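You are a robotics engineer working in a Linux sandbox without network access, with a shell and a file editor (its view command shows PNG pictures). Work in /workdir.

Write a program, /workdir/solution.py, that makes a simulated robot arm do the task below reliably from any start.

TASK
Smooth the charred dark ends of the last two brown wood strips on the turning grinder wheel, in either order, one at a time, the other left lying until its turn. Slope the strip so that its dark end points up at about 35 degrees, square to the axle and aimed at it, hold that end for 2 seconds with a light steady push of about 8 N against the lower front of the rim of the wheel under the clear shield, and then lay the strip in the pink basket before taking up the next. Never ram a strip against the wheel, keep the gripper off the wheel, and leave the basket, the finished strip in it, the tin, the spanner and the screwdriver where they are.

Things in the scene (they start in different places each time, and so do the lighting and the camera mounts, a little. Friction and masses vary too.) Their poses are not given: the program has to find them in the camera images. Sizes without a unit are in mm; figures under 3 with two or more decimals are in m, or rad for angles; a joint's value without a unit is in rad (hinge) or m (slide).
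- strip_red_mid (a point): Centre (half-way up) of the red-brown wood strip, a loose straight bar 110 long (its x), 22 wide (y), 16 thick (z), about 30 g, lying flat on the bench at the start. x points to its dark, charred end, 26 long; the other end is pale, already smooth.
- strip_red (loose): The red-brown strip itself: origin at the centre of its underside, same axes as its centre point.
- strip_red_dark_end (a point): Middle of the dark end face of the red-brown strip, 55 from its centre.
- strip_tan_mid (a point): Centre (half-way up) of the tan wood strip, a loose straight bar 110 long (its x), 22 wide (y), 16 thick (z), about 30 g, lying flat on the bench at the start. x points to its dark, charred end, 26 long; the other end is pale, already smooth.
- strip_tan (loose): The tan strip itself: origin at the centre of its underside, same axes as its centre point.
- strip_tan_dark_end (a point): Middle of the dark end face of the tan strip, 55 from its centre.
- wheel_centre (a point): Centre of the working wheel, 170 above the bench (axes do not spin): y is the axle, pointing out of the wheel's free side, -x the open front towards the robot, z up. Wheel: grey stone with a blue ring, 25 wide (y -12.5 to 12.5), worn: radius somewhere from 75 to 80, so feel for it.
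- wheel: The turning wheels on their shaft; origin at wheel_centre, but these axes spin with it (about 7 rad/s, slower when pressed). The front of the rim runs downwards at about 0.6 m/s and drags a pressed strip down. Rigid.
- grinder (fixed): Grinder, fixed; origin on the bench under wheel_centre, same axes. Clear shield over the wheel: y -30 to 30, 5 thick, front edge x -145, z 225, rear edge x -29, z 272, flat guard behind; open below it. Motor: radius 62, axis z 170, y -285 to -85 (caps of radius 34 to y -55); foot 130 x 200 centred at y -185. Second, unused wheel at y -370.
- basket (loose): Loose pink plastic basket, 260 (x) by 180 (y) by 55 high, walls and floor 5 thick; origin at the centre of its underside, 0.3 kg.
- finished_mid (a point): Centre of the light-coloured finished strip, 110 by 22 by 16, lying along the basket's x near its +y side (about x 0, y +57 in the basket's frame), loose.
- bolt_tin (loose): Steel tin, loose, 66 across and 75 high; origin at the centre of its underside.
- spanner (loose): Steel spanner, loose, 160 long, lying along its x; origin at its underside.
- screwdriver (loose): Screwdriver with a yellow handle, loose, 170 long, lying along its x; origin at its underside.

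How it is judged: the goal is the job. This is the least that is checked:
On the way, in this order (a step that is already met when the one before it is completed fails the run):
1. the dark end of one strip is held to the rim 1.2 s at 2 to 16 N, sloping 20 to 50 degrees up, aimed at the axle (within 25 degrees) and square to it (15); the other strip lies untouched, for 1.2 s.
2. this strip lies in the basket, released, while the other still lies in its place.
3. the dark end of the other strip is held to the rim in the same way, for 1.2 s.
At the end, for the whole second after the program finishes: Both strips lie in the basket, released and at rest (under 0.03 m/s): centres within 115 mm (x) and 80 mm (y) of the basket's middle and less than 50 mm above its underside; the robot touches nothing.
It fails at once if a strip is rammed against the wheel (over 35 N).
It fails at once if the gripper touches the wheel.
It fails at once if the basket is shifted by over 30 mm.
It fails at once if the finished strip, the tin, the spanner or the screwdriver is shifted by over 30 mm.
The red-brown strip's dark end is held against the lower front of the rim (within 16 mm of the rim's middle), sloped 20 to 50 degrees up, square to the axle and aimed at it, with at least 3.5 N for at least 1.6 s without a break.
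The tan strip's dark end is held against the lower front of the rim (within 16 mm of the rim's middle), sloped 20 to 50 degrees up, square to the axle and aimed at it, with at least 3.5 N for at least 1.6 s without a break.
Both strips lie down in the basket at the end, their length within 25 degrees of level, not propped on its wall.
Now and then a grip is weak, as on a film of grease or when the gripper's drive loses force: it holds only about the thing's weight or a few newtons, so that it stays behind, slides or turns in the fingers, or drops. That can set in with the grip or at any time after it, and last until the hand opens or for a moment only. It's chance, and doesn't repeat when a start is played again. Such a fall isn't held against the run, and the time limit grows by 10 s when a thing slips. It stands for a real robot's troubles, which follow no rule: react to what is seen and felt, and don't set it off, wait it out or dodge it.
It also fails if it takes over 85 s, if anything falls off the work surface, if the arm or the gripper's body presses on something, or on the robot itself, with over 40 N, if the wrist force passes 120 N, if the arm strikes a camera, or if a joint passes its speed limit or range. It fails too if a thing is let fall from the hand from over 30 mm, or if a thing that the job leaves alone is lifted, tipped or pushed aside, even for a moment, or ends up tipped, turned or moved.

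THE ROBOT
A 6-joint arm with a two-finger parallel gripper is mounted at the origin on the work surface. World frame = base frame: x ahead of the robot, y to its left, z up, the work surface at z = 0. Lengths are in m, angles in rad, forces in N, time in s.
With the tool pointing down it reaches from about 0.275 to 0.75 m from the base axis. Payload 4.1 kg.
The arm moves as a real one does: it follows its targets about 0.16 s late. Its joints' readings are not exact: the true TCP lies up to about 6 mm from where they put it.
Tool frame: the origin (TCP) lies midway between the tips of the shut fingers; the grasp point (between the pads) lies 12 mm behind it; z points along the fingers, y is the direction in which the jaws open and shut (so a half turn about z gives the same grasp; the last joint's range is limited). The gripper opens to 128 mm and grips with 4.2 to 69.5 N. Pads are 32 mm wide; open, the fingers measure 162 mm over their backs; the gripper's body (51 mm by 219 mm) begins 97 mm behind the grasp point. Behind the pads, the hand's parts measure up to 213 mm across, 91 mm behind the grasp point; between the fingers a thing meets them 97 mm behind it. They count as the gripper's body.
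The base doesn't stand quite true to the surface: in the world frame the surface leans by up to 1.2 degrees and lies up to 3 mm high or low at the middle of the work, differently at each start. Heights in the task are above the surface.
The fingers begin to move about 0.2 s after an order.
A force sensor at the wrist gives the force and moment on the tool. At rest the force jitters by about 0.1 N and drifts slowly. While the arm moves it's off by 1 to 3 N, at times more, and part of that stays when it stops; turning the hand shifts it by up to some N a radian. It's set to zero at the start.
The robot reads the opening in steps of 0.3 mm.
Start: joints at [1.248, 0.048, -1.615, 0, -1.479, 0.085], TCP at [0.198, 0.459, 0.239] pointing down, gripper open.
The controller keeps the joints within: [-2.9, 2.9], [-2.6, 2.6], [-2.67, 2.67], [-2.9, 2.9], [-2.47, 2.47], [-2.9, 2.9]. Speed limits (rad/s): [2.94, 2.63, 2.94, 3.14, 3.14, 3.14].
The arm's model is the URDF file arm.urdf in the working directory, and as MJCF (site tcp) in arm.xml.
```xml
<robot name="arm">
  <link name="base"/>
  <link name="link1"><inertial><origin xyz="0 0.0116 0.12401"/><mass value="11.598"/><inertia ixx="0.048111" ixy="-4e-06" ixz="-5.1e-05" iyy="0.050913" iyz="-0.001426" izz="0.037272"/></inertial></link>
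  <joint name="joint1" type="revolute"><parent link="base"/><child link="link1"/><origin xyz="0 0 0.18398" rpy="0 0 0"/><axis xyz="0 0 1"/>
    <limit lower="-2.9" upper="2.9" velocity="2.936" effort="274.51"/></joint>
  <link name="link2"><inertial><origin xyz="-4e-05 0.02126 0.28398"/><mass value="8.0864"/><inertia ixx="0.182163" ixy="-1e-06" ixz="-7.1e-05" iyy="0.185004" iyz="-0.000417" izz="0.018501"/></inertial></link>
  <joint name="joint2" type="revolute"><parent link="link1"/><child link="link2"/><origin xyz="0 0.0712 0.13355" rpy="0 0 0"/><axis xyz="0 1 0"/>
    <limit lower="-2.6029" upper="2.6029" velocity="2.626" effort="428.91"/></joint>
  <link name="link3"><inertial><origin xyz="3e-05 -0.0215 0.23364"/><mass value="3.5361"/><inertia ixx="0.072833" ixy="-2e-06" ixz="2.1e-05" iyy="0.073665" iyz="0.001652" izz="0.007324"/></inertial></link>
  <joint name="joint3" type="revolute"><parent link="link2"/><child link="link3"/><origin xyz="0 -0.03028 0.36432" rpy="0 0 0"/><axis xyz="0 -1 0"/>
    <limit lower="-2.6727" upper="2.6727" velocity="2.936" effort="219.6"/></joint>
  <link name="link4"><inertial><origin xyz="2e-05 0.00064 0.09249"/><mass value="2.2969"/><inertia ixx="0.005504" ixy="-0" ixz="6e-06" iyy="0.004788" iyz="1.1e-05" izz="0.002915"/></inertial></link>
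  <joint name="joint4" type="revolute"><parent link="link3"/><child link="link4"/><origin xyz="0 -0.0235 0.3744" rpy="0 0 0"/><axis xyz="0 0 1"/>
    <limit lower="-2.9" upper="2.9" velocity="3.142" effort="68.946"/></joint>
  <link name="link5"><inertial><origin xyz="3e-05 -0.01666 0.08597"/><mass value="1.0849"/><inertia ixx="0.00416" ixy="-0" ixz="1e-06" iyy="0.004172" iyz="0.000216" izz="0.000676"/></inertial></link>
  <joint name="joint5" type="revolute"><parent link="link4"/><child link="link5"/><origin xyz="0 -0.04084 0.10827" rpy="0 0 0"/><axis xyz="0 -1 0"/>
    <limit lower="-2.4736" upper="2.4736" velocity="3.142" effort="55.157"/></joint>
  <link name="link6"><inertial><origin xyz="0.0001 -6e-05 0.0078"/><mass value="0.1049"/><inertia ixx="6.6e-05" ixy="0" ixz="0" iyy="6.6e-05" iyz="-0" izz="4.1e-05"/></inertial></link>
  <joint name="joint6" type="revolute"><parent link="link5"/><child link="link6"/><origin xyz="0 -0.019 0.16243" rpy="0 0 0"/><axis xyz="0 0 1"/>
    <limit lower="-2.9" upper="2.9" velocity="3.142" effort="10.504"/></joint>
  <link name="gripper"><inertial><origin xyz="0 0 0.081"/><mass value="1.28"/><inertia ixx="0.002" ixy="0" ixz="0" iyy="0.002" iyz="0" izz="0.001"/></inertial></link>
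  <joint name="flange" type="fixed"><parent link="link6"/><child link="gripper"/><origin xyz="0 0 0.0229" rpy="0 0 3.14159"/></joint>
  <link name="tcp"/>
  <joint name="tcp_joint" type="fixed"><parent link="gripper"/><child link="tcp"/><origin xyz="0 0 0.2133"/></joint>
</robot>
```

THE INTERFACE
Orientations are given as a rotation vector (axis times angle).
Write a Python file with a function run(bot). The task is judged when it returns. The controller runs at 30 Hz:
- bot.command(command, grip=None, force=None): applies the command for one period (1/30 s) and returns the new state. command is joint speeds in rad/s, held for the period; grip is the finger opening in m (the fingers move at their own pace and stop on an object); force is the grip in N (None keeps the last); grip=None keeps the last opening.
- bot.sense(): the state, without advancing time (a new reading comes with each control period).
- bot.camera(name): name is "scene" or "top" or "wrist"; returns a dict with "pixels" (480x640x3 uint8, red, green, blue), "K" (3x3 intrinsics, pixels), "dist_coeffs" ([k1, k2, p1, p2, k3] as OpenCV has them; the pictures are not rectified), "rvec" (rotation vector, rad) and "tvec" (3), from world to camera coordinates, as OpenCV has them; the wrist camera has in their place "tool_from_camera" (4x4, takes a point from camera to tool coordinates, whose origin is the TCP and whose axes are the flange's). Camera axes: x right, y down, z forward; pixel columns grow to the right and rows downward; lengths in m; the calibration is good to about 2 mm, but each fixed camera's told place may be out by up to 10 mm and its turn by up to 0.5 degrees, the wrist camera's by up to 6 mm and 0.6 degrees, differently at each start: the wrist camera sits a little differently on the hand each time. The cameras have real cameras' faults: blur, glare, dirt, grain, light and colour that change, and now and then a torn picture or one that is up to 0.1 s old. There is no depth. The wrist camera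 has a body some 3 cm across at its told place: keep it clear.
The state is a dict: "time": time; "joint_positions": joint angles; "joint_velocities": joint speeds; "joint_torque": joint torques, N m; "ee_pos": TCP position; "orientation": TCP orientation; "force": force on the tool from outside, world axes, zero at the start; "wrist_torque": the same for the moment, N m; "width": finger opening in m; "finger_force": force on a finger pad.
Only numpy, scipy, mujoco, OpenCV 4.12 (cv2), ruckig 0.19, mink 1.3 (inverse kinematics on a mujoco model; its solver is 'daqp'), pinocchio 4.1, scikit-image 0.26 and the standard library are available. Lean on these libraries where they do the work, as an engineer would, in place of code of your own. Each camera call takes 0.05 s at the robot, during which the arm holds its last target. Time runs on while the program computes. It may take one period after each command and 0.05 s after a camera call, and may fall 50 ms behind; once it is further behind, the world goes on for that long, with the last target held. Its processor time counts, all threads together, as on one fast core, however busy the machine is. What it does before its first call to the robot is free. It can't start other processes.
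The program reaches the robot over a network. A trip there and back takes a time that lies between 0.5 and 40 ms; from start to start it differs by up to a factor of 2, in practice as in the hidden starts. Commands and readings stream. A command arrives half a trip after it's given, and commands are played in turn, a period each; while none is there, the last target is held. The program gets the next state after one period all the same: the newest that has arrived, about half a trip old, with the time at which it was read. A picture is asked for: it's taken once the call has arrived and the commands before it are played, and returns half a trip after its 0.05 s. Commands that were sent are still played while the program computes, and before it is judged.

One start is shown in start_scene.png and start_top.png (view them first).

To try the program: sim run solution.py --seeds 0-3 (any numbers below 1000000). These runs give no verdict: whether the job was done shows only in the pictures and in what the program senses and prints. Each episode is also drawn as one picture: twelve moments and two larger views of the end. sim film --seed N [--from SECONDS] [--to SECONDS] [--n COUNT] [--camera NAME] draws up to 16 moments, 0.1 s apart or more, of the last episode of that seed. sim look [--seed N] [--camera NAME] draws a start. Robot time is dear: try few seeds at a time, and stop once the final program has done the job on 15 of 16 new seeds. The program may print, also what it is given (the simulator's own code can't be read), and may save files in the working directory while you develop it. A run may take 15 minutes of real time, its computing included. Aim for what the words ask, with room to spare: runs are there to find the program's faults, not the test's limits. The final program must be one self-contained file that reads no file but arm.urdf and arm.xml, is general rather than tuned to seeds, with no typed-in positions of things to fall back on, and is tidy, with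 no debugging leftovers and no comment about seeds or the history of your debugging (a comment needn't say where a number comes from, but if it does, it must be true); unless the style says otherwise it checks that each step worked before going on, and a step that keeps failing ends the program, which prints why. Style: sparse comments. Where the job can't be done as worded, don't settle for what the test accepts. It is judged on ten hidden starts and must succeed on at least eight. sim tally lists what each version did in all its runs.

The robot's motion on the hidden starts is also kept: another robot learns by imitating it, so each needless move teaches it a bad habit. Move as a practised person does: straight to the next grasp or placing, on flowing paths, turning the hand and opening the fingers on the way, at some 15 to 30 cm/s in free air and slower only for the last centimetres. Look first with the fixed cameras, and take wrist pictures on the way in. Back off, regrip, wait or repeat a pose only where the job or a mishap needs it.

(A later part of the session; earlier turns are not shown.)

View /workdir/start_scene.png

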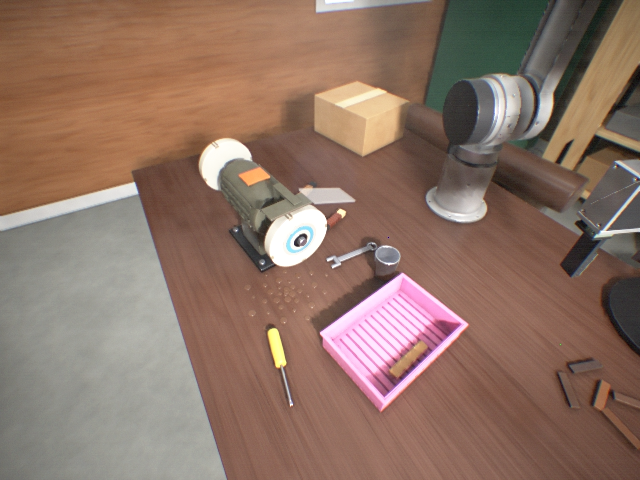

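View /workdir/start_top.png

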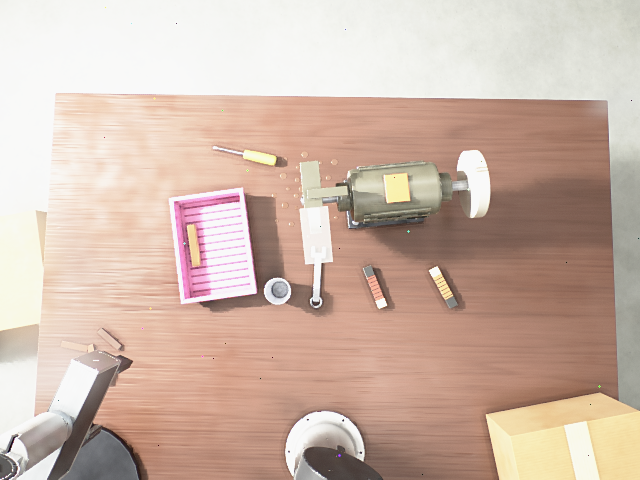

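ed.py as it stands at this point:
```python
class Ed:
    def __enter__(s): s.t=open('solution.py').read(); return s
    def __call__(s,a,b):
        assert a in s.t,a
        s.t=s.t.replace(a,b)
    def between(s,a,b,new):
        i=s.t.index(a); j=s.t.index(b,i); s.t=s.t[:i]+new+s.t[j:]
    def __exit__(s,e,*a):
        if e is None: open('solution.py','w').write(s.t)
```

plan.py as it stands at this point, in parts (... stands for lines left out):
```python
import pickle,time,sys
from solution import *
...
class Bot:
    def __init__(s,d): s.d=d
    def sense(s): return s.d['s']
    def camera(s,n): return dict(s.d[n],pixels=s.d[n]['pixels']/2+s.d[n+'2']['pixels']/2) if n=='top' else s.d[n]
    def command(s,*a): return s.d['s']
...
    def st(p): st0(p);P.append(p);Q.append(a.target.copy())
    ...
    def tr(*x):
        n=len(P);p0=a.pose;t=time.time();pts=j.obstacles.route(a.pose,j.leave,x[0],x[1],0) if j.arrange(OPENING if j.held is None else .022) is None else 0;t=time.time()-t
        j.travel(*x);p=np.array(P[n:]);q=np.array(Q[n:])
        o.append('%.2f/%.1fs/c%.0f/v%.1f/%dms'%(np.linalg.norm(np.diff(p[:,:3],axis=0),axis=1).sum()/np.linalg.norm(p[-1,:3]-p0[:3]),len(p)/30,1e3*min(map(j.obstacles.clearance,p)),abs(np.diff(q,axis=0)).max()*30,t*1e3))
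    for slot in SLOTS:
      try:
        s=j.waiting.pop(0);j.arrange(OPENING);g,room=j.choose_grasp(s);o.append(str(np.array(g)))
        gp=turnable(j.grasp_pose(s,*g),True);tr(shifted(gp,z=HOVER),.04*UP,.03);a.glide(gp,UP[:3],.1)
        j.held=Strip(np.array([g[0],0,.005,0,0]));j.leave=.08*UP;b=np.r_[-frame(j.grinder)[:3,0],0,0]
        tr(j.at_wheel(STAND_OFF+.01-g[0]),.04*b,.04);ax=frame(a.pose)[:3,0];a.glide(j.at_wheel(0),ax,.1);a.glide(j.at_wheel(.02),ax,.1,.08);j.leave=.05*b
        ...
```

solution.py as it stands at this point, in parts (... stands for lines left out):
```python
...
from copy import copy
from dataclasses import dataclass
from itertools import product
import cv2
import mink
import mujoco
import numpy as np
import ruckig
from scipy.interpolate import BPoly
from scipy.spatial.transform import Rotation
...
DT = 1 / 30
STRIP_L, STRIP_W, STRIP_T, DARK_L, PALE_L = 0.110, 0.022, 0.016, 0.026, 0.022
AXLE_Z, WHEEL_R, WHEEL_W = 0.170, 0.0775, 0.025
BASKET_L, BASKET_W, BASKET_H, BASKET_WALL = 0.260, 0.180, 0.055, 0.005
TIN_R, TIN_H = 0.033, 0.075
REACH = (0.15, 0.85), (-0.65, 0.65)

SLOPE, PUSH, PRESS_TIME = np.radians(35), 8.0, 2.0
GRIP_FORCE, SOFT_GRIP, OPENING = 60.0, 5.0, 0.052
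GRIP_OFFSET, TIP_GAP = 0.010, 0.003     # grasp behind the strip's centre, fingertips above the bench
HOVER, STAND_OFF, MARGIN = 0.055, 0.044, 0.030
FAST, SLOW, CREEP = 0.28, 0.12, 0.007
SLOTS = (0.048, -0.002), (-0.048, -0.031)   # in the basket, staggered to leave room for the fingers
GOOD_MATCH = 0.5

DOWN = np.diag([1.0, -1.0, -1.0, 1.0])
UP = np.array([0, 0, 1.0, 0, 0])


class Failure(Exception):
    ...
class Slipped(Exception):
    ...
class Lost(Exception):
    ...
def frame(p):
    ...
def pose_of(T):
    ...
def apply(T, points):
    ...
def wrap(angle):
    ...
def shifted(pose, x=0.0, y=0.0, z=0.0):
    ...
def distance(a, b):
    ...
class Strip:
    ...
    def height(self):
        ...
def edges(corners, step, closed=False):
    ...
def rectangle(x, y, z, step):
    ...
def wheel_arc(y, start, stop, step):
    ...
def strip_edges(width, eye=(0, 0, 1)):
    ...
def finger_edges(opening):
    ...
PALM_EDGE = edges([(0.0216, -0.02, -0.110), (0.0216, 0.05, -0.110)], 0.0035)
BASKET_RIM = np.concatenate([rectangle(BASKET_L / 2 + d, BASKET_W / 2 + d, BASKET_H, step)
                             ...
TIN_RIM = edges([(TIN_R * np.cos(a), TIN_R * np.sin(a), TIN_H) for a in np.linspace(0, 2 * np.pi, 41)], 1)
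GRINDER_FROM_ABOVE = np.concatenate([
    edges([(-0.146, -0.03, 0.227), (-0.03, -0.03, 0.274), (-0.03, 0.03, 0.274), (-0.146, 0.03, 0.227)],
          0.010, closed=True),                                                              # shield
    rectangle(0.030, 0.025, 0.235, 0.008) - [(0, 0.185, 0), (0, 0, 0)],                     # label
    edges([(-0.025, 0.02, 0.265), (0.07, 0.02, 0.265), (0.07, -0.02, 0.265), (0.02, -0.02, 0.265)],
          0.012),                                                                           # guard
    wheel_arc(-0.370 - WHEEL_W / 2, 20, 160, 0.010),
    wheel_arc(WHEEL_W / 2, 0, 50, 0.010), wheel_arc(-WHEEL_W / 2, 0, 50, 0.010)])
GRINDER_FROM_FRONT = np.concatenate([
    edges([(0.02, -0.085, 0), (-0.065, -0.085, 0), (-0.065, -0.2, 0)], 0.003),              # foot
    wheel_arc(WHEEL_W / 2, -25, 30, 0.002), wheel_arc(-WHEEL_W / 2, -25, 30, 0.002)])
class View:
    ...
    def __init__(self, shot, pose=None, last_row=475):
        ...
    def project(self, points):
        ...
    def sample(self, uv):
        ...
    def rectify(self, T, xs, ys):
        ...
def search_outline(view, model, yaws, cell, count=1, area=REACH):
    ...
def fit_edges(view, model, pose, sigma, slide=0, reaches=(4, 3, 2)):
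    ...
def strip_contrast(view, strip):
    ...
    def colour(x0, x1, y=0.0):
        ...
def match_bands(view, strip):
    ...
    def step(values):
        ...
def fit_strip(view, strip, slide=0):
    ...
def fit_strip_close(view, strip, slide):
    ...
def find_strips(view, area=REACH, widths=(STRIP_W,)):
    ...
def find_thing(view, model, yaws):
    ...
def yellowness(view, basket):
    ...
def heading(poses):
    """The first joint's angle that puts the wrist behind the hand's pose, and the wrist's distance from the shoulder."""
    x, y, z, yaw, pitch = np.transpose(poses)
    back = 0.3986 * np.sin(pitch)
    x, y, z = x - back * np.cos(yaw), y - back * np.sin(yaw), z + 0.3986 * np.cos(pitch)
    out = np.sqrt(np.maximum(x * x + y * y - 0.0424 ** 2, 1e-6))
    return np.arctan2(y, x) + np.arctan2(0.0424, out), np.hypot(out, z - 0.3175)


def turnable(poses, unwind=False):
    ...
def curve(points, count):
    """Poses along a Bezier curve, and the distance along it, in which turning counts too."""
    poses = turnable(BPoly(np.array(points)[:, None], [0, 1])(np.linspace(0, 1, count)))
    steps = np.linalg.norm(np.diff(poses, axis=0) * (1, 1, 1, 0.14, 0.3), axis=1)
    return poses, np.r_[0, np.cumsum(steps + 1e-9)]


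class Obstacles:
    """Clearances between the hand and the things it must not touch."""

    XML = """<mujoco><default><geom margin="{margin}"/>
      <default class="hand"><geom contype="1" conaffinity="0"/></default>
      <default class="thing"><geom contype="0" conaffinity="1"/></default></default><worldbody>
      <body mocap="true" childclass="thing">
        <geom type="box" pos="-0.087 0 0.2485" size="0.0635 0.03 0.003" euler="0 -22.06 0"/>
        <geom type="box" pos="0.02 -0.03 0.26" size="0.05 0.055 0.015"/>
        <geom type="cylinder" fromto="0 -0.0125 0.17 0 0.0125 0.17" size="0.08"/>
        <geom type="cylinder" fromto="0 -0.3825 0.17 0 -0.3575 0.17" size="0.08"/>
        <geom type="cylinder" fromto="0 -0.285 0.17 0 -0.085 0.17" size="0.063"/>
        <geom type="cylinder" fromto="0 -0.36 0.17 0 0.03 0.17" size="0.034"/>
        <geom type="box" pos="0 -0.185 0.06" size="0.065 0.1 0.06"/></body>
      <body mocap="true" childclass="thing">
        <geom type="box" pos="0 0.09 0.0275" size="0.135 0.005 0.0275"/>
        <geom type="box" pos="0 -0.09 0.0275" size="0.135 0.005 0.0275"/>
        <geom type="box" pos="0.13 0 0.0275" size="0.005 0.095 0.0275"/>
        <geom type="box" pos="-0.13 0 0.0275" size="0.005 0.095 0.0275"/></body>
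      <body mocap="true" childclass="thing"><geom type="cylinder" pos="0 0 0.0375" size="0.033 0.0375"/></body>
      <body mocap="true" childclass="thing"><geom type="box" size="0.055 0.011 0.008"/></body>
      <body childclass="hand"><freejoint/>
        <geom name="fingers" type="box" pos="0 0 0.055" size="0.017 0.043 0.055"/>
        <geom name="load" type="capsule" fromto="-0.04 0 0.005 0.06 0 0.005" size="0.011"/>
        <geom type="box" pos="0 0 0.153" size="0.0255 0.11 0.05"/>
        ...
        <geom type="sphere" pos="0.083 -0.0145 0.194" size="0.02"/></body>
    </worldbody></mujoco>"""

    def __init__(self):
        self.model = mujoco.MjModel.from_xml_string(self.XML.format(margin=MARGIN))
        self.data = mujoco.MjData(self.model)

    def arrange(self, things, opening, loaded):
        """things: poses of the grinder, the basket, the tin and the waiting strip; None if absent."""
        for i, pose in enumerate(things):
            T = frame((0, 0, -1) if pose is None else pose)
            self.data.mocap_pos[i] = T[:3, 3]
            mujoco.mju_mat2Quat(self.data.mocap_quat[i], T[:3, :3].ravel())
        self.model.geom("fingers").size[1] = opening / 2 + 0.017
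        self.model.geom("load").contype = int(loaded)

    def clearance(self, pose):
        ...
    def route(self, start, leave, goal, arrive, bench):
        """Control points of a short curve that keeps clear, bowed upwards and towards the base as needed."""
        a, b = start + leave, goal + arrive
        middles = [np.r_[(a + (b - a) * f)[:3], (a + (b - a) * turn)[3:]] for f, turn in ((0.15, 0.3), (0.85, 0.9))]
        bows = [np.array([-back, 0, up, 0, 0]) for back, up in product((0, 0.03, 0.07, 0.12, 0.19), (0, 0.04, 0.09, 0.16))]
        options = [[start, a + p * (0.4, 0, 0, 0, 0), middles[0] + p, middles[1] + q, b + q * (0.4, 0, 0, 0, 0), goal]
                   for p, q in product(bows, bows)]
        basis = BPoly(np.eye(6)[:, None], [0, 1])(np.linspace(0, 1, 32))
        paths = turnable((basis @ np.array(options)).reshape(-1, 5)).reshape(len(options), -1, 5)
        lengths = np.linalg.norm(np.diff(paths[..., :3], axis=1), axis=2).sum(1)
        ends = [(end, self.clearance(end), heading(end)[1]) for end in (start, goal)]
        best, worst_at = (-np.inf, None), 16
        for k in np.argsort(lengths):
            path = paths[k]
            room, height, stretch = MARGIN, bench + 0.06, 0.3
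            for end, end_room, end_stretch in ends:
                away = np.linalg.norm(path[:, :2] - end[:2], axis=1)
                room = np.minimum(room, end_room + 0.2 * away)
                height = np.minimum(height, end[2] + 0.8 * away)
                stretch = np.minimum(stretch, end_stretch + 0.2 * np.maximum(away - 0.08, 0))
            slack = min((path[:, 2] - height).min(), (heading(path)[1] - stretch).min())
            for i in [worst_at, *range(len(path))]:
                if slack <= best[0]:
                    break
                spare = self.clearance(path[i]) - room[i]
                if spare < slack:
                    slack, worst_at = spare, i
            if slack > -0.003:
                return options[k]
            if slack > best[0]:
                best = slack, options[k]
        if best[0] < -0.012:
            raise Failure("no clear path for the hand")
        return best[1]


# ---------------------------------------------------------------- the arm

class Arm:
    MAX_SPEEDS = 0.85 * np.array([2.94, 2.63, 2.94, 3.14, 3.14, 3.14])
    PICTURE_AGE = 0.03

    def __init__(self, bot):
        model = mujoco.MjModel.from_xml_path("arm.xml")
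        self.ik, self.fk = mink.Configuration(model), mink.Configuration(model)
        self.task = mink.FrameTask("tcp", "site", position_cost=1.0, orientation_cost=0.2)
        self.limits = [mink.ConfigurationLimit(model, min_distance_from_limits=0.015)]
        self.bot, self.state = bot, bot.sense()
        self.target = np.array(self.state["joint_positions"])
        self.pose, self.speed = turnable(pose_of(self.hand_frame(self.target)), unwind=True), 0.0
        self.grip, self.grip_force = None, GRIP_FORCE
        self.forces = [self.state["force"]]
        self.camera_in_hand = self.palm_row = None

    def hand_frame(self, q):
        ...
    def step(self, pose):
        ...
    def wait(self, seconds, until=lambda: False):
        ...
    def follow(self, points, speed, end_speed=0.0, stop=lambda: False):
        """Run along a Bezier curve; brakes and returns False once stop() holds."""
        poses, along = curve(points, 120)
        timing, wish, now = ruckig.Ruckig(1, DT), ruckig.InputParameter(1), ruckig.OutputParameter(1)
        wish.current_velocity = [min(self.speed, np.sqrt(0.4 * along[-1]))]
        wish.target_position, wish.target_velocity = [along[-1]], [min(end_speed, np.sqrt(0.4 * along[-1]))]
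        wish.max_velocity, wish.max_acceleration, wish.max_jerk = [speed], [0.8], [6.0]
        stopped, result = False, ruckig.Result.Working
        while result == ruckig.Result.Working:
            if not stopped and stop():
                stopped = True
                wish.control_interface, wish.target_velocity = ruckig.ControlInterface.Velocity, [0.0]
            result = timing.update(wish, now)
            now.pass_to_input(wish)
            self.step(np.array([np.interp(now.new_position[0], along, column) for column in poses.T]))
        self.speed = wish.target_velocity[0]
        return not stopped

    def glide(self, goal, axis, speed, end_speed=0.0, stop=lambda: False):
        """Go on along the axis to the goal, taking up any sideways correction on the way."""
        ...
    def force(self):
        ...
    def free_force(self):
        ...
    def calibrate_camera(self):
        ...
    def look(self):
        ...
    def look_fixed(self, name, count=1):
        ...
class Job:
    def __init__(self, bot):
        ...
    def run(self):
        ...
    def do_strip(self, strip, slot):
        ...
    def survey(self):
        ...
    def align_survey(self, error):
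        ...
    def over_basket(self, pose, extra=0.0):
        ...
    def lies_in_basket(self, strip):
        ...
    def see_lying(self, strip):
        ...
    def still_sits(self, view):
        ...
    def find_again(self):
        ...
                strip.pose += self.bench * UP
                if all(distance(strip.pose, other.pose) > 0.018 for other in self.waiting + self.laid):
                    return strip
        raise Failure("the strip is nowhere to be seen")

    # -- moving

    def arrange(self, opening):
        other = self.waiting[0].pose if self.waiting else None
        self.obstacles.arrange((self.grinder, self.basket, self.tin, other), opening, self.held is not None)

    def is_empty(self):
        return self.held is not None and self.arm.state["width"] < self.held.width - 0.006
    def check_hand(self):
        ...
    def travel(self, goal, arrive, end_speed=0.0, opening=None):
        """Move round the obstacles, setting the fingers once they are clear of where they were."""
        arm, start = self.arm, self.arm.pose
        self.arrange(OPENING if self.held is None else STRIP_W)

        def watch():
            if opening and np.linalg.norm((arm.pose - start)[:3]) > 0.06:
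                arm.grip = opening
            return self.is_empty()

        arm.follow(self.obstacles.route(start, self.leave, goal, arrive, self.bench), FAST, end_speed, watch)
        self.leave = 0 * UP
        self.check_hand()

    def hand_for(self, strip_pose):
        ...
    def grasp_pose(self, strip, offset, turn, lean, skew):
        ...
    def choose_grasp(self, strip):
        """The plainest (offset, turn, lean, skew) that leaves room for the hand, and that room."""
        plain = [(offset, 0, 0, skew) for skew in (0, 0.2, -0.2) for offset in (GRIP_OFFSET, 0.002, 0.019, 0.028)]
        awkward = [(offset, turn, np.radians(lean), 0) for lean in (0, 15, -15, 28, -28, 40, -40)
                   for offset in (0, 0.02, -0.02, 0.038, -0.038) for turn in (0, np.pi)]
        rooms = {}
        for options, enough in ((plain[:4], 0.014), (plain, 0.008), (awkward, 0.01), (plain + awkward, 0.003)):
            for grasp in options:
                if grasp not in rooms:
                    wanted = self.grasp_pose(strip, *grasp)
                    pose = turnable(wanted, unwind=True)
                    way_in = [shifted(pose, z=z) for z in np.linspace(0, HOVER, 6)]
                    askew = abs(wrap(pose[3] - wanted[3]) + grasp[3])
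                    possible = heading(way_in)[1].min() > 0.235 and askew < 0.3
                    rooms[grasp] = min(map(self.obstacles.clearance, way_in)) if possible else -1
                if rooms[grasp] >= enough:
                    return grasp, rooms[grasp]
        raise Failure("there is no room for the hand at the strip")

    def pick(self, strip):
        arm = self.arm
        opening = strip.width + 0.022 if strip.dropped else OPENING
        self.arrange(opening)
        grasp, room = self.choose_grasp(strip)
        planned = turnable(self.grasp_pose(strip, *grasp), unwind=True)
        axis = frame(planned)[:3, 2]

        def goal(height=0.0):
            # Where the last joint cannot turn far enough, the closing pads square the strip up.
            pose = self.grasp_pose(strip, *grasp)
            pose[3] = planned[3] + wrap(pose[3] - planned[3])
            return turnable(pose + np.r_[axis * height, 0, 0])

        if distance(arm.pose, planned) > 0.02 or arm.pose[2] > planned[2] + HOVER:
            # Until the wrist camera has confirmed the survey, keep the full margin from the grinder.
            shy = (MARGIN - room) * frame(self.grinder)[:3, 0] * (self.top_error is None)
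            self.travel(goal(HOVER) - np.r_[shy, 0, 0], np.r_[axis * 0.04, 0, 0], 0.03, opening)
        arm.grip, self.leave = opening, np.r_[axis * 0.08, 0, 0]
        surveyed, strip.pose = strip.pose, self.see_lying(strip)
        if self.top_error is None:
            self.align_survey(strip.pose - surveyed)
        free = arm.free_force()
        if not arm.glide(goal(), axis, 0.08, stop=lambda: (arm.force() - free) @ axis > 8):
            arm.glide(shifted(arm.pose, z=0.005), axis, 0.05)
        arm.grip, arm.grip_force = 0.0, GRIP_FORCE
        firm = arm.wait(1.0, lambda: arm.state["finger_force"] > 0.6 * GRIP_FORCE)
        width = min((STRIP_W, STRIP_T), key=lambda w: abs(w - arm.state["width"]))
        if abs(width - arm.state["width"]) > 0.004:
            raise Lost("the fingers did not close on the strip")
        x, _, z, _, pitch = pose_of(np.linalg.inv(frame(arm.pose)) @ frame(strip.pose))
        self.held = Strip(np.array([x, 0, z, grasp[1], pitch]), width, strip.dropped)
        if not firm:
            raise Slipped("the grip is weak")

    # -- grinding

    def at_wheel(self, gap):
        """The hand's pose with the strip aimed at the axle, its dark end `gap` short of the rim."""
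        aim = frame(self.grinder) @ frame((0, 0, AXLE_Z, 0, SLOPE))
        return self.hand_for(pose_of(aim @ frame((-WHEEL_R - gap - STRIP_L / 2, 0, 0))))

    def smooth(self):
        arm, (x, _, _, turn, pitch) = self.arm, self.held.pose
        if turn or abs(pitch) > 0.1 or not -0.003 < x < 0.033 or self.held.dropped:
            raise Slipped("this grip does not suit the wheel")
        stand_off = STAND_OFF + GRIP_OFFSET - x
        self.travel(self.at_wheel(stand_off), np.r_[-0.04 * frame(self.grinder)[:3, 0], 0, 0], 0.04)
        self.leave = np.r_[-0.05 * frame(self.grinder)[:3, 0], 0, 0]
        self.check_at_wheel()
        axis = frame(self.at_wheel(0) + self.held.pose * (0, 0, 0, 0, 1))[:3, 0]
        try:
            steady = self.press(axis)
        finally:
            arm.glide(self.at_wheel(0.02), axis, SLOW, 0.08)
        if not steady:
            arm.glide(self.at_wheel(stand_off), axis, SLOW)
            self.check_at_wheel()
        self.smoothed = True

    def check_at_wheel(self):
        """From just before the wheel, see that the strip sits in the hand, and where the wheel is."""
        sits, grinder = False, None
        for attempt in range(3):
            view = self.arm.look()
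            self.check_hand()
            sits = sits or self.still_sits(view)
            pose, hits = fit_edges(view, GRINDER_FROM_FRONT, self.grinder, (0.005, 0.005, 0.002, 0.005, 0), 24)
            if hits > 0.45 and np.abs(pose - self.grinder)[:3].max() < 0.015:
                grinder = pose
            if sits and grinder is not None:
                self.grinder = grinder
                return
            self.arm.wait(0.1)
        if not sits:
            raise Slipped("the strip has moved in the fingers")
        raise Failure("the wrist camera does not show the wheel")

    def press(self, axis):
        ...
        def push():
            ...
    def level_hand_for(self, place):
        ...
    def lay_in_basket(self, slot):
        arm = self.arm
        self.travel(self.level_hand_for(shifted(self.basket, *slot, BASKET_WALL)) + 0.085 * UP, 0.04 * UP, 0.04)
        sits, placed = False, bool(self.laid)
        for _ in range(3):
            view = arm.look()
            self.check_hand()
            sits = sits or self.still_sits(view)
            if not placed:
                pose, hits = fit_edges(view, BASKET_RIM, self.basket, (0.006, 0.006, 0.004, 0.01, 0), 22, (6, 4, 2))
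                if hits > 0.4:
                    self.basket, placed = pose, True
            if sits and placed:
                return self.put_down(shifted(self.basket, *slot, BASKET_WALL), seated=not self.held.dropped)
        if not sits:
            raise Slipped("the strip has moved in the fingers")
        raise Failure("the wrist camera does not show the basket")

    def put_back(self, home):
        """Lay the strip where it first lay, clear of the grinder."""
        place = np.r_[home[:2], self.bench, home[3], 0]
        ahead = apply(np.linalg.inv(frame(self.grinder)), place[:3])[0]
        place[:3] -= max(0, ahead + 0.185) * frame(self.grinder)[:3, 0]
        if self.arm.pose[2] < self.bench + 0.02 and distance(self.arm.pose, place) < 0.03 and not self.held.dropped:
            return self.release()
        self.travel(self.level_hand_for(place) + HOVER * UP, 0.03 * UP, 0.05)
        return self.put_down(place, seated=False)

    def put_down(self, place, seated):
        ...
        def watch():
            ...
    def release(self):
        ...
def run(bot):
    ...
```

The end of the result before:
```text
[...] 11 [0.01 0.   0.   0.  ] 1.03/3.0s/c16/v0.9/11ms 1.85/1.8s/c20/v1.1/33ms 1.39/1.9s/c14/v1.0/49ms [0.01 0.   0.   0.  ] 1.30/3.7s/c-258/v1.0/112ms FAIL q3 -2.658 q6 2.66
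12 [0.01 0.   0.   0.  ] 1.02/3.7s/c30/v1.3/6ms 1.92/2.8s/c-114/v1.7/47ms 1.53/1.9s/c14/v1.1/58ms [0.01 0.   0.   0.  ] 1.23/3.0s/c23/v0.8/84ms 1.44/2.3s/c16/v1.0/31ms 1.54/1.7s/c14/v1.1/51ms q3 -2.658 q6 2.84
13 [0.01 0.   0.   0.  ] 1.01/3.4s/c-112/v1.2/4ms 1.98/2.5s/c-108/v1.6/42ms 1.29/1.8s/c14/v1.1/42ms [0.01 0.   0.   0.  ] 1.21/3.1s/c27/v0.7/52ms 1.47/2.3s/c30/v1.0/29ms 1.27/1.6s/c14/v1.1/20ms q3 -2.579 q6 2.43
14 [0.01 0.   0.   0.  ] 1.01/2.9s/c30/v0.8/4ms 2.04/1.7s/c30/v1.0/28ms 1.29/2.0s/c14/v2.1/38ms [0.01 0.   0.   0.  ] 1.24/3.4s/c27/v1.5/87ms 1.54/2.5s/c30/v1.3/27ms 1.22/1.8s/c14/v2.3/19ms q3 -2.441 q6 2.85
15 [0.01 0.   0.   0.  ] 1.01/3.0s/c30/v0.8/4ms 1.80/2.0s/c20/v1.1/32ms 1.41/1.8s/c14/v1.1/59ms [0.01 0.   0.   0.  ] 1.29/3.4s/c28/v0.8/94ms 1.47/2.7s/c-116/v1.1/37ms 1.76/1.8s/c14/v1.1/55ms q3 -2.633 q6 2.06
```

```bash
cd /workdir; python - <<'E'
from ed import Ed
with Ed() as r:
    r('''</default></default><worldbody>''','''</default></default>
      <asset><mesh name="fingers" vertex="{cube}" scale="0.017 0.043 0.055"/>
        <mesh name="body" vertex="{cube}" scale="0.0255 0.11 0.05"/></asset><worldbody>''')
    r('<geom name="fingers" type="box" pos="0 0 0.055" size="0.017 0.043 0.055"/>','<geom type="mesh" mesh="fingers" pos="0 0 0.055"/>')
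    r('<geom type="box" pos="0 0 0.153" size="0.0255 0.11 0.05"/>','<geom type="mesh" mesh="body" pos="0 0 0.153"/>')
    r("        self.model = mujoco.MjModel.from_xml_string(self.XML.format(margin=MARGIN))",'''        cube = " ".join(" ".join(corner) for corner in product(("-1", "1"), repeat=3))
        self.model = mujoco.MjModel.from_xml_string(self.XML.format(margin=MARGIN, cube=cube))''')
    r("def arrange(self, things, opening, loaded)","def arrange(self, things, loaded)")
    r('        self.model.geom("fingers").size[1] = opening / 2 + 0.017\n',"")
    r("def arrange(self, opening)","def arrange(self)");r("other), opening, self.held","other), self.held")
    r("self.arrange(OPENING if self.held is None else STRIP_W)","self.arrange()");r("self.arrange(opening)","self.arrange()")
    r.between("        ends = [(end,","            for i in [worst_at",'''        room, height, stretch = MARGIN, bench + 0.06, 0.238
        for end in (start, goal):
            away = np.linalg.norm(paths[..., :2] - end[:2], axis=2)
            room = np.minimum(room, self.clearance(end) + 0.15 * away)
            height = np.minimum(height, end[2] + 0.8 * away)
            stretch = min(stretch, heading(end)[1])
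        # Above the tools on the bench, with the elbow not folded too far, and away from the base.
        slacks = np.min([paths[..., 2] - height, heading(paths)[1] - stretch,
                         np.hypot(paths[..., 0], paths[..., 1]) - 0.3], axis=(0, 2))
        best, worst_at = (-np.inf, None), 16
        for k in np.argsort(lengths):
            path, slack = paths[k], slacks[k]
''')
    r("- room[i]","- room[k, i]")
    r("turnable((basis @ np.array(options)).reshape(-1, 5)).reshape(len(options), -1, 5)","turnable(basis @ np.array(options))")
    r("x, y, z, yaw, pitch = np.transpose(poses)","x, y, z, yaw, pitch = np.moveaxis(poses, -1, 0)")
    r('''        self.travel(self.at_wheel(stand_off), np.r_[-0.04 * frame(self.grinder)[:3, 0], 0, 0], 0.04)
        self.leave = np.r_[-0.05 * frame(self.grinder)[:3, 0], 0, 0]
''','''        outwards = np.r_[frame(self.grinder)[:3, :3] @ (-0.04, 0, 0.01), 0, -0.1]
        self.travel(self.at_wheel(stand_off), outwards, 0.04)
        self.leave = outwards
''')
s=open('plan.py').read()
s=s.replace("arrange(OPENING if j.held is None else .022)","arrange()").replace("arrange(OPENING)","arrange()").replace("b=np.r_[-frame(j.grinder)[:3,0],0,0]","b=np.r_[frame(j.grinder)[:3, :3] @ (-0.04, 0, 0.01), 0, -0.1]").replace(".04*b","b").replace(".05*b","b")
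open('plan.py','w').write(s)
E
OMP_NUM_THREADS=1 python plan.py
```

View /workdir/z1.png

```text
0 [0.01 0.   0.   0.  ] 1.07/3.1s/c8/v1.3/76ms 1.41/2.0s/c11/v2.7/9ms 1.22/1.9s/c13/v1.1/40ms [0.01 0.   0.   0.  ] 1.15/3.0s/c28/v0.8/35ms 1.16/1.9s/c30/v2.1/6ms 1.21/1.7s/c13/v1.1/26ms q3 -2.593 q6 2.42
1 [0.01 0.   0.   0.  ] 1.01/3.6s/c30/v1.3/6ms 1.69/2.7s/c28/v2.7/28ms 1.41/1.9s/c13/v1.7/126ms [0.01 0.   0.   0.  ] 1.20/3.1s/c26/v0.7/58ms 1.13/2.0s/c30/v0.8/6ms 1.27/1.7s/c13/v2.0/35ms q3 -2.636 q6 2.85
2 [0.02 0.   0.   0.  ] 1.05/3.1s/c5/v1.4/39ms 1.83/2.3s/c11/v2.7/101ms 1.33/2.0s/c22/v1.1/80ms [0.01 0.   0.   0.  ] 1.21/3.1s/c30/v0.7/94ms 1.17/1.9s/c30/v0.8/6ms 1.36/1.7s/c13/v1.1/66ms q3 -2.649 q6 2.71
3 [0.01 0.   0.   0.  ] 1.02/3.7s/c25/v1.3/9ms 2.45/2.7s/c30/v2.7/49ms 1.28/2.0s/c13/v1.5/79ms [0.01 0.   0.   0.  ] 1.24/3.2s/c28/v0.7/119ms 1.17/1.9s/c30/v0.9/6ms 1.23/1.8s/c13/v1.7/48ms q3 -2.658 q6 2.85
4 [0.01 0.   0.   0.  ] 1.01/3.7s/c29/v1.3/6ms 1.84/2.6s/c28/v1.9/47ms 1.27/2.0s/c13/v1.1/61ms [0.01 0.   0.   0.  ] 1.16/3.1s/c30/v0.7/42ms 1.15/1.9s/c30/v0.8/6ms 1.30/1.7s/c13/v1.1/49ms q3 -2.593 q6 2.85
5 [0.01 0.   0.   0.  ] 1.01/3.0s/c30/v0.8/7ms 1.27/1.7s/c30/v0.9/8ms 1.31/1.9s/c13/v1.2/65ms [0.01 0.   0.   0.  ] 1.23/3.4s/c28/v1.5/106ms 1.14/2.3s/c30/v2.7/6ms 1.25/1.7s/c13/v1.1/34ms q3 -2.577 q6 2.85
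6 [0.02 0.   0.   0.2 ] 1.01/2.9s/c10/v0.8/7ms 1.69/1.6s/c19/v1.3/12ms 1.25/2.0s/c22/v1.3/65ms [0.01 0.   0.   0.  ] 1.32/3.6s/c25/v0.7/108ms 1.29/2.5s/c28/v2.0/14ms 1.18/1.8s/c13/v1.3/26ms q3 -2.619 q6 1.99
7 [0.01 0.   0.   0.  ] 1.03/3.0s/c30/v1.4/11ms 1.79/2.4s/c20/v2.7/43ms 1.36/1.9s/c13/v1.1/94ms [0.01 0.   0.   0.  ] 1.23/3.2s/c30/v0.7/87ms 1.43/2.3s/c21/v1.5/33ms 1.42/1.6s/c13/v1.1/73ms q3 -2.613 q6 2.85
8 [0.01 0.   0.   0.  ] 1.02/3.0s/c30/v0.8/8ms 1.31/1.6s/c29/v1.0/8ms 1.32/1.9s/c13/v1.4/86ms [0.01 0.   0.   0.  ] 1.22/3.7s/c27/v1.0/75ms 1.25/3.0s/c28/v2.7/18ms 1.23/1.7s/c13/v1.6/32ms q3 -2.606 q6 2.85
9 [0.03 0.   0.   0.  ] 1.01/2.9s/c28/v0.8/6ms 1.67/1.6s/c28/v1.0/10ms 1.24/2.1s/c30/v1.9/39ms [0.01 0.   0.   0.  ] 1.20/3.4s/c29/v1.4/103ms 1.15/2.2s/c30/v1.7/6ms 1.18/1.8s/c13/v1.7/20ms q3 -2.390 q6 2.85
10 [0.01 0.   0.   0.  ] 1.03/3.1s/c23/v1.4/10ms 1.57/2.2s/c28/v2.7/14ms 1.22/1.9s/c13/v1.0/40ms [0.01 0.   0.   0.  ] 1.19/3.1s/c27/v0.9/40ms 1.16/1.8s/c30/v1.9/7ms 1.14/1.8s/c13/v1.1/11ms q3 -2.542 q6 2.85
11 [0.01 0.   0.   0.  ] 1.05/3.0s/c13/v0.8/16ms 2.35/2.0s/c19/v1.2/52ms 1.35/1.8s/c13/v1.1/85ms [0.01 0.   0.   0.  ] 1.30/3.7s/c30/v1.0/113ms 1.62/3.0s/c20/v1.1/62ms 1.35/1.6s/c13/v1.1/57ms q3 -2.658 q6 2.66
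12 [0.01 0.   0.   0.  ] 1.02/3.7s/c30/v1.3/7ms 1.85/2.7s/c3/v1.3/78ms 1.41/1.8s/c13/v1.1/89ms [0.01 0.   0.   0.  ] 1.23/3.0s/c27/v0.8/118ms 1.21/2.1s/c3/v0.9/13ms 1.33/1.5s/c13/v1.1/51ms q3 -2.658 q6 2.84
13 [0.01 0.   0.   0.  ] 1.01/3.4s/c30/v1.2/6ms 1.76/2.4s/c28/v2.0/31ms 1.29/1.8s/c13/v1.2/58ms [0.01 0.   0.   0.  ] 1.21/3.1s/c27/v0.7/72ms 1.15/2.0s/c30/v0.8/6ms 1.25/1.6s/c13/v1.2/28ms q3 -2.548 q6 2.43
14 [0.01 0.   0.   0.  ] 1.01/2.9s/c30/v0.8/6ms 1.34/1.4s/c30/v0.8/6ms 1.30/2.0s/c13/v1.8/78ms [0.01 0.   0.   0.  ] 1.24/3.4s/c28/v1.5/116ms 1.16/2.2s/c30/v1.6/6ms 1.20/1.8s/c13/v1.9/26ms q3 -2.421 q6 2.85
15 [0.01 0.   0.   0.  ] 1.01/3.0s/c30/v0.8/6ms 1.83/2.0s/c14/v1.1/39ms 1.47/1.8s/c13/v1.2/101ms [0.01 0.   0.   0.  ] 1.29/3.4s/c28/v0.8/124ms 1.49/2.7s/c14/v1.1/98ms 1.42/1.6s/c13/v1.2/66ms q3 -2.611 q6 2.06
```

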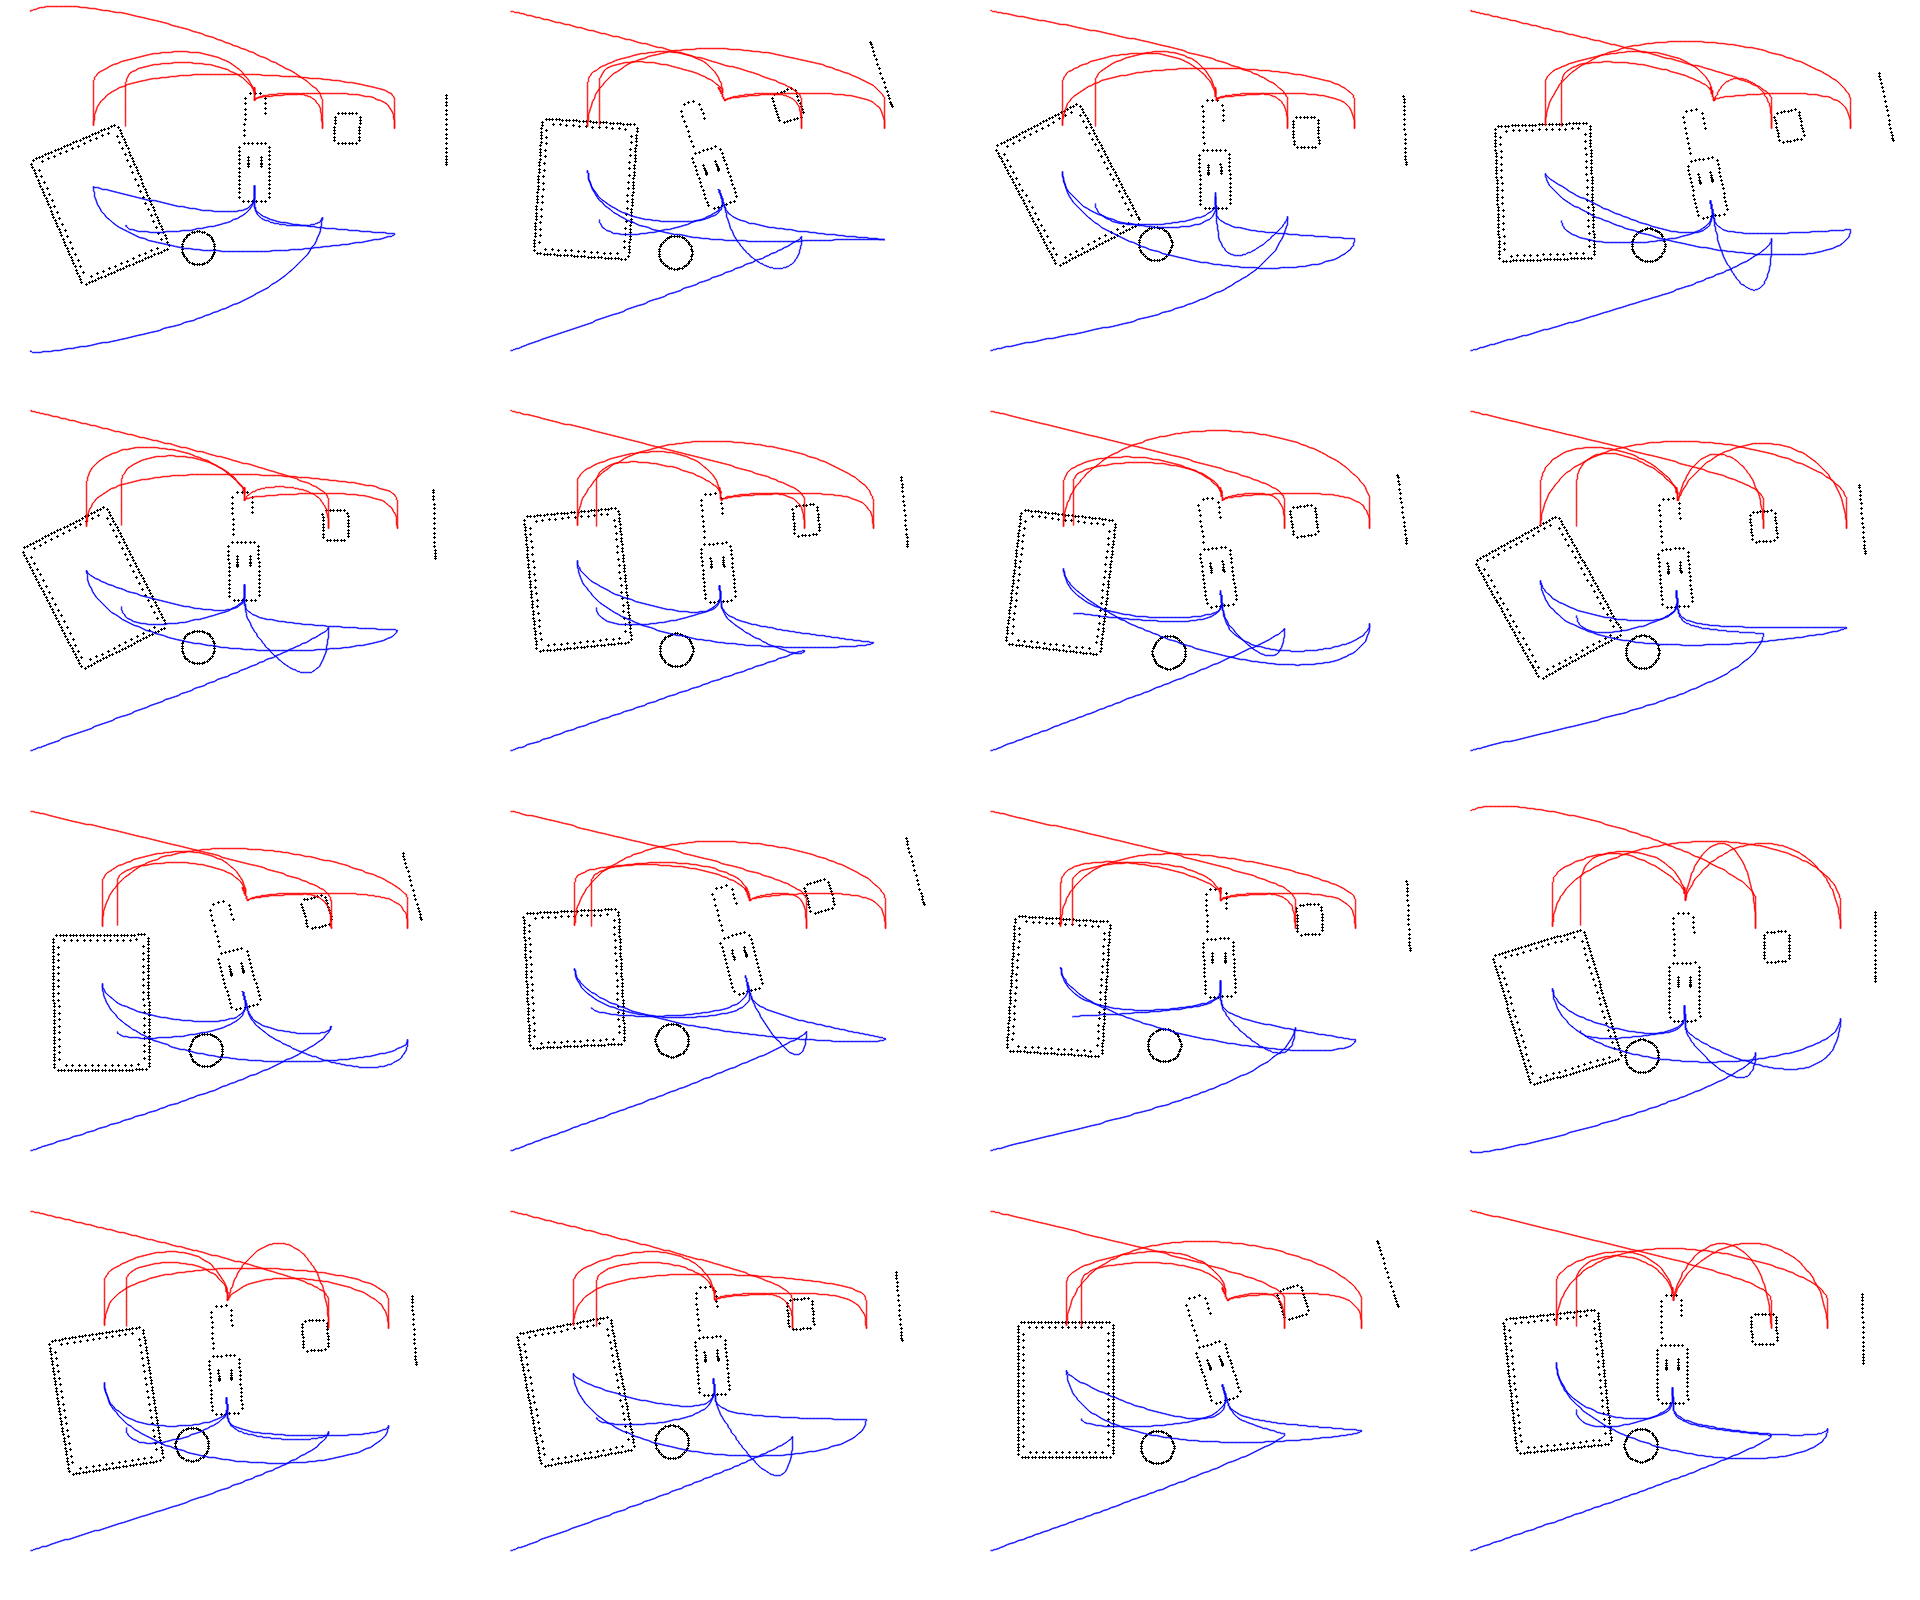

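```bash
cd /workdir; python - <<'E'
from ed import Ed
with Ed() as r:
    r('''        <mesh name="body"''','''        <mesh name="shut" vertex="{cube}" scale="0.017 0.028 0.055"/>
        <mesh name="body"''')
    r('<mesh name="fingers"','<mesh name="open"')
    r('<geom type="mesh" mesh="fingers" pos="0 0 0.055"/>','<geom name="open" type="mesh" mesh="open" pos="0 0 0.055"/>\n        <geom type="mesh" mesh="shut" pos="0 0 0.055"/>')
    r('''        self.model.geom("load").contype = int(loaded)''','''        self.model.geom("load").contype, self.model.geom("open").contype = int(loaded), int(not loaded)''')
    r.between("        middles = [","        bows =",'''        middles = [a + (b - a) * share for share in ((0.15, 0.15, 0.15, 0.35, 0.15), (0.85, 0.85, 0.85, 0.95, 0.8))]
''')
    r.between("        best, worst_at =","\n\n# ---------------------------------------------------------------- the arm",'''        order = list(range(paths.shape[1]))
        for concession in (0.003, 0.008, 0.014):
            for k in np.argsort(lengths):
                if slacks[k] > -concession:
                    tight = next((i for i in order if self.clearance(paths[k, i]) < room[k, i] - concession), None)
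                    if tight is None:
                        return options[k]
                    order.insert(0, order.pop(order.index(tight)))
        raise Failure("no clear path for the hand")
''')
    r("min_distance_from_limits=0.015","min_distance_from_limits=0.025")
    r("bench + 0.06, 0.238","bench + 0.06, MIN_STRETCH");r("heading(way_in)[1].min() > 0.235","heading(way_in)[1].min() > MIN_STRETCH")
    r("GOOD_MATCH = 0.5","MIN_STRETCH = 0.24                      # from shoulder to wrist, with the elbow short of its stop\nGOOD_MATCH = 0.5")
    r('''            result = timing.update(wish, now)
            now.pass_to_input(wish)
            self.step(np.array([np.interp(now.new_position[0], along, column) for column in poses.T]))
''','''            result = timing.update(wish, now)
            now.pass_to_input(wish)
            before = self.target
            self.step(np.array([np.interp(now.new_position[0], along, column) for column in poses.T]))
            # Ease off where the wrist joints have to swing fast.
            swing = np.abs(self.target - before).max() / DT
            wish.max_velocity = [max(SLOW, speed * min(1, 1.9 / swing)) if swing > 1.9 and speed > SLOW else speed]
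''')
    r('''            wish.max_velocity = [max(SLOW, speed * min(1, 1.9 / swing)) if swing > 1.9 and speed > SLOW else speed]''','''            wish.max_velocity = [min(speed, max(SLOW, now.new_velocity[0] * 1.9 / (swing + 1e-6)))]''')
    r('''        stand_off = STAND_OFF + GRIP_OFFSET - x
''','''        stand_off = self.choose_stand_off(STAND_OFF + GRIP_OFFSET - x)
''')
    r("    def smooth(self)",'''    def choose_stand_off(self, wanted):
        """The gap from which to look at the wheel: as wanted, unless the tin or the elbow forbids."""
        self.arrange()
        for gap in np.arange(wanted, 0.02, -0.004):
            pose = self.at_wheel(gap)
            if self.obstacles.clearance(pose) > 0.014 and heading(pose)[1] > MIN_STRETCH:
                return gap
        return 0.02

    def smooth(self)''')
    r.between("    def check_at_wheel","    def press",'''    def check_at_wheel(self):
        """From just before the wheel, see that the strip sits in the hand, and refine the wheel's place."""
        for _ in range(3):
            view = self.arm.look()
            self.check_hand()
            if self.still_sits(view):
                pose, hits = fit_edges(view, GRINDER_FROM_FRONT, self.grinder, (0.005, 0.005, 0.002, 0.005, 0), 22)
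                if hits > 0.35:
                    self.grinder = pose
                return
        raise Slipped("the strip has moved in the fingers")

''')
    r.between("    def check_at_wheel","    def press",'''    def check_grip(self):
        """A wrist picture that shows the strip in its place between the fingers."""
        for _ in range(3):
            view = self.arm.look()
            self.check_hand()
            if self.still_sits(view):
                return view
        raise Slipped("the strip has moved in the fingers")

''')
    r('''        self.check_at_wheel()
        axis =''','''        pose, hits = fit_edges(self.check_grip(), GRINDER_FROM_FRONT, self.grinder, (0.005, 0.005, 0.002, 0.005, 0), 22)
        if hits > 0.35:
            self.grinder = pose
        axis =''')
    r("self.check_at_wheel()","self.check_grip()")
    r.between("        sits, placed = False","    def put_back",'''        view = self.check_grip()
        if not self.laid:
            pose, hits = fit_edges(view, BASKET_RIM, self.basket, (0.006, 0.006, 0.004, 0.01, 0), 22, (6, 4, 2))
            if hits > 0.4:
                self.basket = pose
        return self.put_down(shifted(self.basket, *slot, BASKET_WALL), seated=not self.held.dropped)

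''')
    r('''        arm = self.arm
        self.travel(self.level_hand_for(shifted''','''        self.travel(self.level_hand_for(shifted''')
s=open('plan.py').read()
s=s.replace("j.at_wheel(STAND_OFF+.01-g[0])","j.at_wheel(so:=j.choose_stand_off(STAND_OFF+.01-g[0]))").replace("j.leave=b\n","j.leave=b;o.append('so%.0f'%(so*1e3))\n")
open('plan.py','w').write(s)
E
OMP_NUM_THREADS=1 python plan.py
```

```text
0 [0.01 0.   0.   0.  ] 1.05/3.0s/c8/v1.3/62ms 1.42/2.5s/c11/v2.2/8ms so44 1.21/1.9s/c13/v1.0/14ms [0.01 0.   0.   0.  ] 1.15/3.0s/c28/v0.8/19ms 1.16/1.9s/c30/v1.9/6ms so44 1.21/1.7s/c13/v1.1/14ms q3 -2.593 q6 2.42
1 [0.01 0.   0.   0.  ] 1.01/3.6s/c30/v1.4/6ms 1.70/3.2s/c30/v2.1/10ms so44 1.38/1.9s/c13/v2.1/29ms [0.01 0.   0.   0.  ] 1.20/3.1s/c26/v0.7/24ms 1.13/2.0s/c30/v0.7/6ms so44 1.26/1.7s/c13/v2.1/17ms q3 -2.603 q6 2.85
2 [0.02 0.   0.   0.  ] 1.05/3.1s/c5/v1.4/53ms 1.48/2.6s/c11/v2.2/76ms so35 1.29/2.0s/c22/v1.1/21ms [0.01 0.   0.   0.  ] 1.21/3.1s/c30/v0.7/35ms 1.17/1.9s/c28/v0.8/6ms so44 1.34/1.7s/c13/v1.1/17ms q3 -2.618 q6 2.71
3 [0.01 0.   0.   0.  ] 1.02/3.7s/c25/v1.4/7ms 2.24/3.1s/c29/v2.1/15ms so44 1.25/2.0s/c13/v1.7/21ms [0.01 0.   0.   0.  ] 1.24/3.2s/c27/v0.7/33ms 1.17/1.9s/c30/v0.8/6ms so44 1.20/1.8s/c13/v1.7/13ms q3 -2.609 q6 2.85
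4 [0.01 0.   0.   0.  ] 1.01/3.7s/c30/v1.4/5ms 1.82/2.6s/c30/v1.7/16ms so44 1.24/1.9s/c13/v1.1/18ms [0.01 0.   0.   0.  ] 1.16/3.1s/c30/v0.7/25ms 1.15/1.9s/c30/v0.9/6ms so44 1.30/1.7s/c13/v1.1/17ms q3 -2.648 q6 2.85
5 [0.01 0.   0.   0.  ] 1.01/3.0s/c30/v0.8/6ms 1.27/1.7s/c30/v1.0/6ms so44 1.29/1.9s/c13/v1.0/21ms [0.01 0.   0.   0.  ] 1.23/3.4s/c28/v1.5/33ms 1.18/3.6s/c30/v2.2/6ms so44 1.26/1.7s/c13/v1.1/17ms q3 -2.577 q6 2.85
6 [0.02 0.   0.   0.2 ] 1.01/2.9s/c10/v0.8/6ms 1.69/1.6s/c19/v1.3/7ms so35 1.24/1.9s/c22/v1.3/15ms [0.01 0.   0.   0.  ] 1.24/3.5s/c23/v0.8/88ms 1.29/2.5s/c30/v1.6/8ms so44 1.16/1.8s/c13/v1.5/11ms q3 -2.594 q6 1.99
7 [0.01 0.   0.   0.  ] 1.03/3.0s/c30/v1.4/9ms 1.29/2.7s/c29/v2.3/7ms so44 1.32/1.8s/c13/v1.0/27ms [0.01 0.   0.   0.  ] 1.23/3.2s/c30/v0.7/39ms 1.13/2.0s/c30/v1.9/6ms so44 1.42/1.6s/c13/v1.1/24ms q3 -2.613 q6 2.85
8 [0.01 0.   0.   0.  ] 1.02/3.0s/c30/v0.8/7ms 1.31/1.6s/c29/v0.9/7ms so44 1.29/1.8s/c13/v1.5/21ms [0.01 0.   0.   0.  ] 1.22/3.7s/c27/v1.1/36ms 1.21/3.6s/c27/v2.0/7ms so44 1.20/1.7s/c13/v1.7/12ms q3 -2.563 q6 2.85
9 [0.03 0.   0.   0.  ] 1.01/2.9s/c28/v0.8/7ms 1.67/1.6s/c28/v1.0/6ms so26 1.22/2.0s/c28/v1.8/15ms [0.01 0.   0.   0.  ] 1.20/3.4s/c28/v1.4/25ms 1.15/2.2s/c30/v1.5/6ms so44 1.18/1.8s/c13/v1.9/10ms q3 -2.389 q6 2.85
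10 [0.01 0.   0.   0.  ] 1.03/3.1s/c23/v1.4/8ms 1.57/2.4s/c28/v2.2/8ms so44 1.21/1.9s/c13/v1.0/14ms [0.01 0.   0.   0.  ] 1.19/3.1s/c26/v0.9/18ms 1.16/1.9s/c30/v1.7/6ms so44 1.14/1.7s/c13/v1.0/9ms q3 -2.542 q6 2.85
11 [0.01 0.   0.   0.  ] 1.02/2.9s/c12/v0.8/17ms 1.58/1.7s/c22/v1.2/8ms so36 1.33/1.8s/c13/v1.0/24ms [0.01 0.   0.   0.  ] 1.30/3.7s/c29/v1.1/53ms 1.54/3.0s/c27/v1.2/18ms so36 1.35/1.6s/c13/v1.0/19ms q3 -2.648 q6 2.66
12 [0.01 0.   0.   0.  ] 1.02/3.7s/c30/v1.4/6ms 1.88/2.8s/c16/v1.2/21ms so44 1.37/1.8s/c13/v1.0/23ms [0.01 0.   0.   0.  ] 1.25/3.1s/c29/v0.7/35ms 1.15/2.0s/c16/v0.9/7ms so44 1.33/1.5s/c13/v1.1/17ms q3 -2.648 q6 2.84
13 [0.01 0.   0.   0.  ] 1.01/3.5s/c30/v1.3/6ms 1.58/2.4s/c29/v1.6/9ms so44 1.29/1.8s/c13/v1.1/19ms [0.01 0.   0.   0.  ] 1.21/3.1s/c27/v0.7/28ms 1.15/2.0s/c29/v0.8/6ms so44 1.21/1.6s/c13/v1.1/11ms q3 -2.550 q6 2.43
14 [0.01 0.   0.   0.  ] 1.01/2.9s/c30/v0.8/7ms 1.34/1.4s/c30/v0.8/6ms so44 1.28/2.0s/c13/v2.0/20ms [0.01 0.   0.   0.  ] 1.24/3.4s/c28/v1.5/31ms 1.16/2.2s/c30/v1.5/6ms so44 1.20/1.8s/c13/v2.1/10ms q3 -2.420 q6 2.85
15 [0.01 0.   0.   0.  ] 1.01/3.0s/c30/v0.8/6ms 1.26/1.9s/c19/v1.2/34ms so44 1.41/1.7s/c13/v1.1/35ms [0.01 0.   0.   0.  ] 1.29/3.4s/c27/v0.9/44ms 1.51/3.1s/c22/v1.1/31ms so44 1.42/1.6s/c13/v1.1/23ms q3 -2.611 q6 2.06
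```

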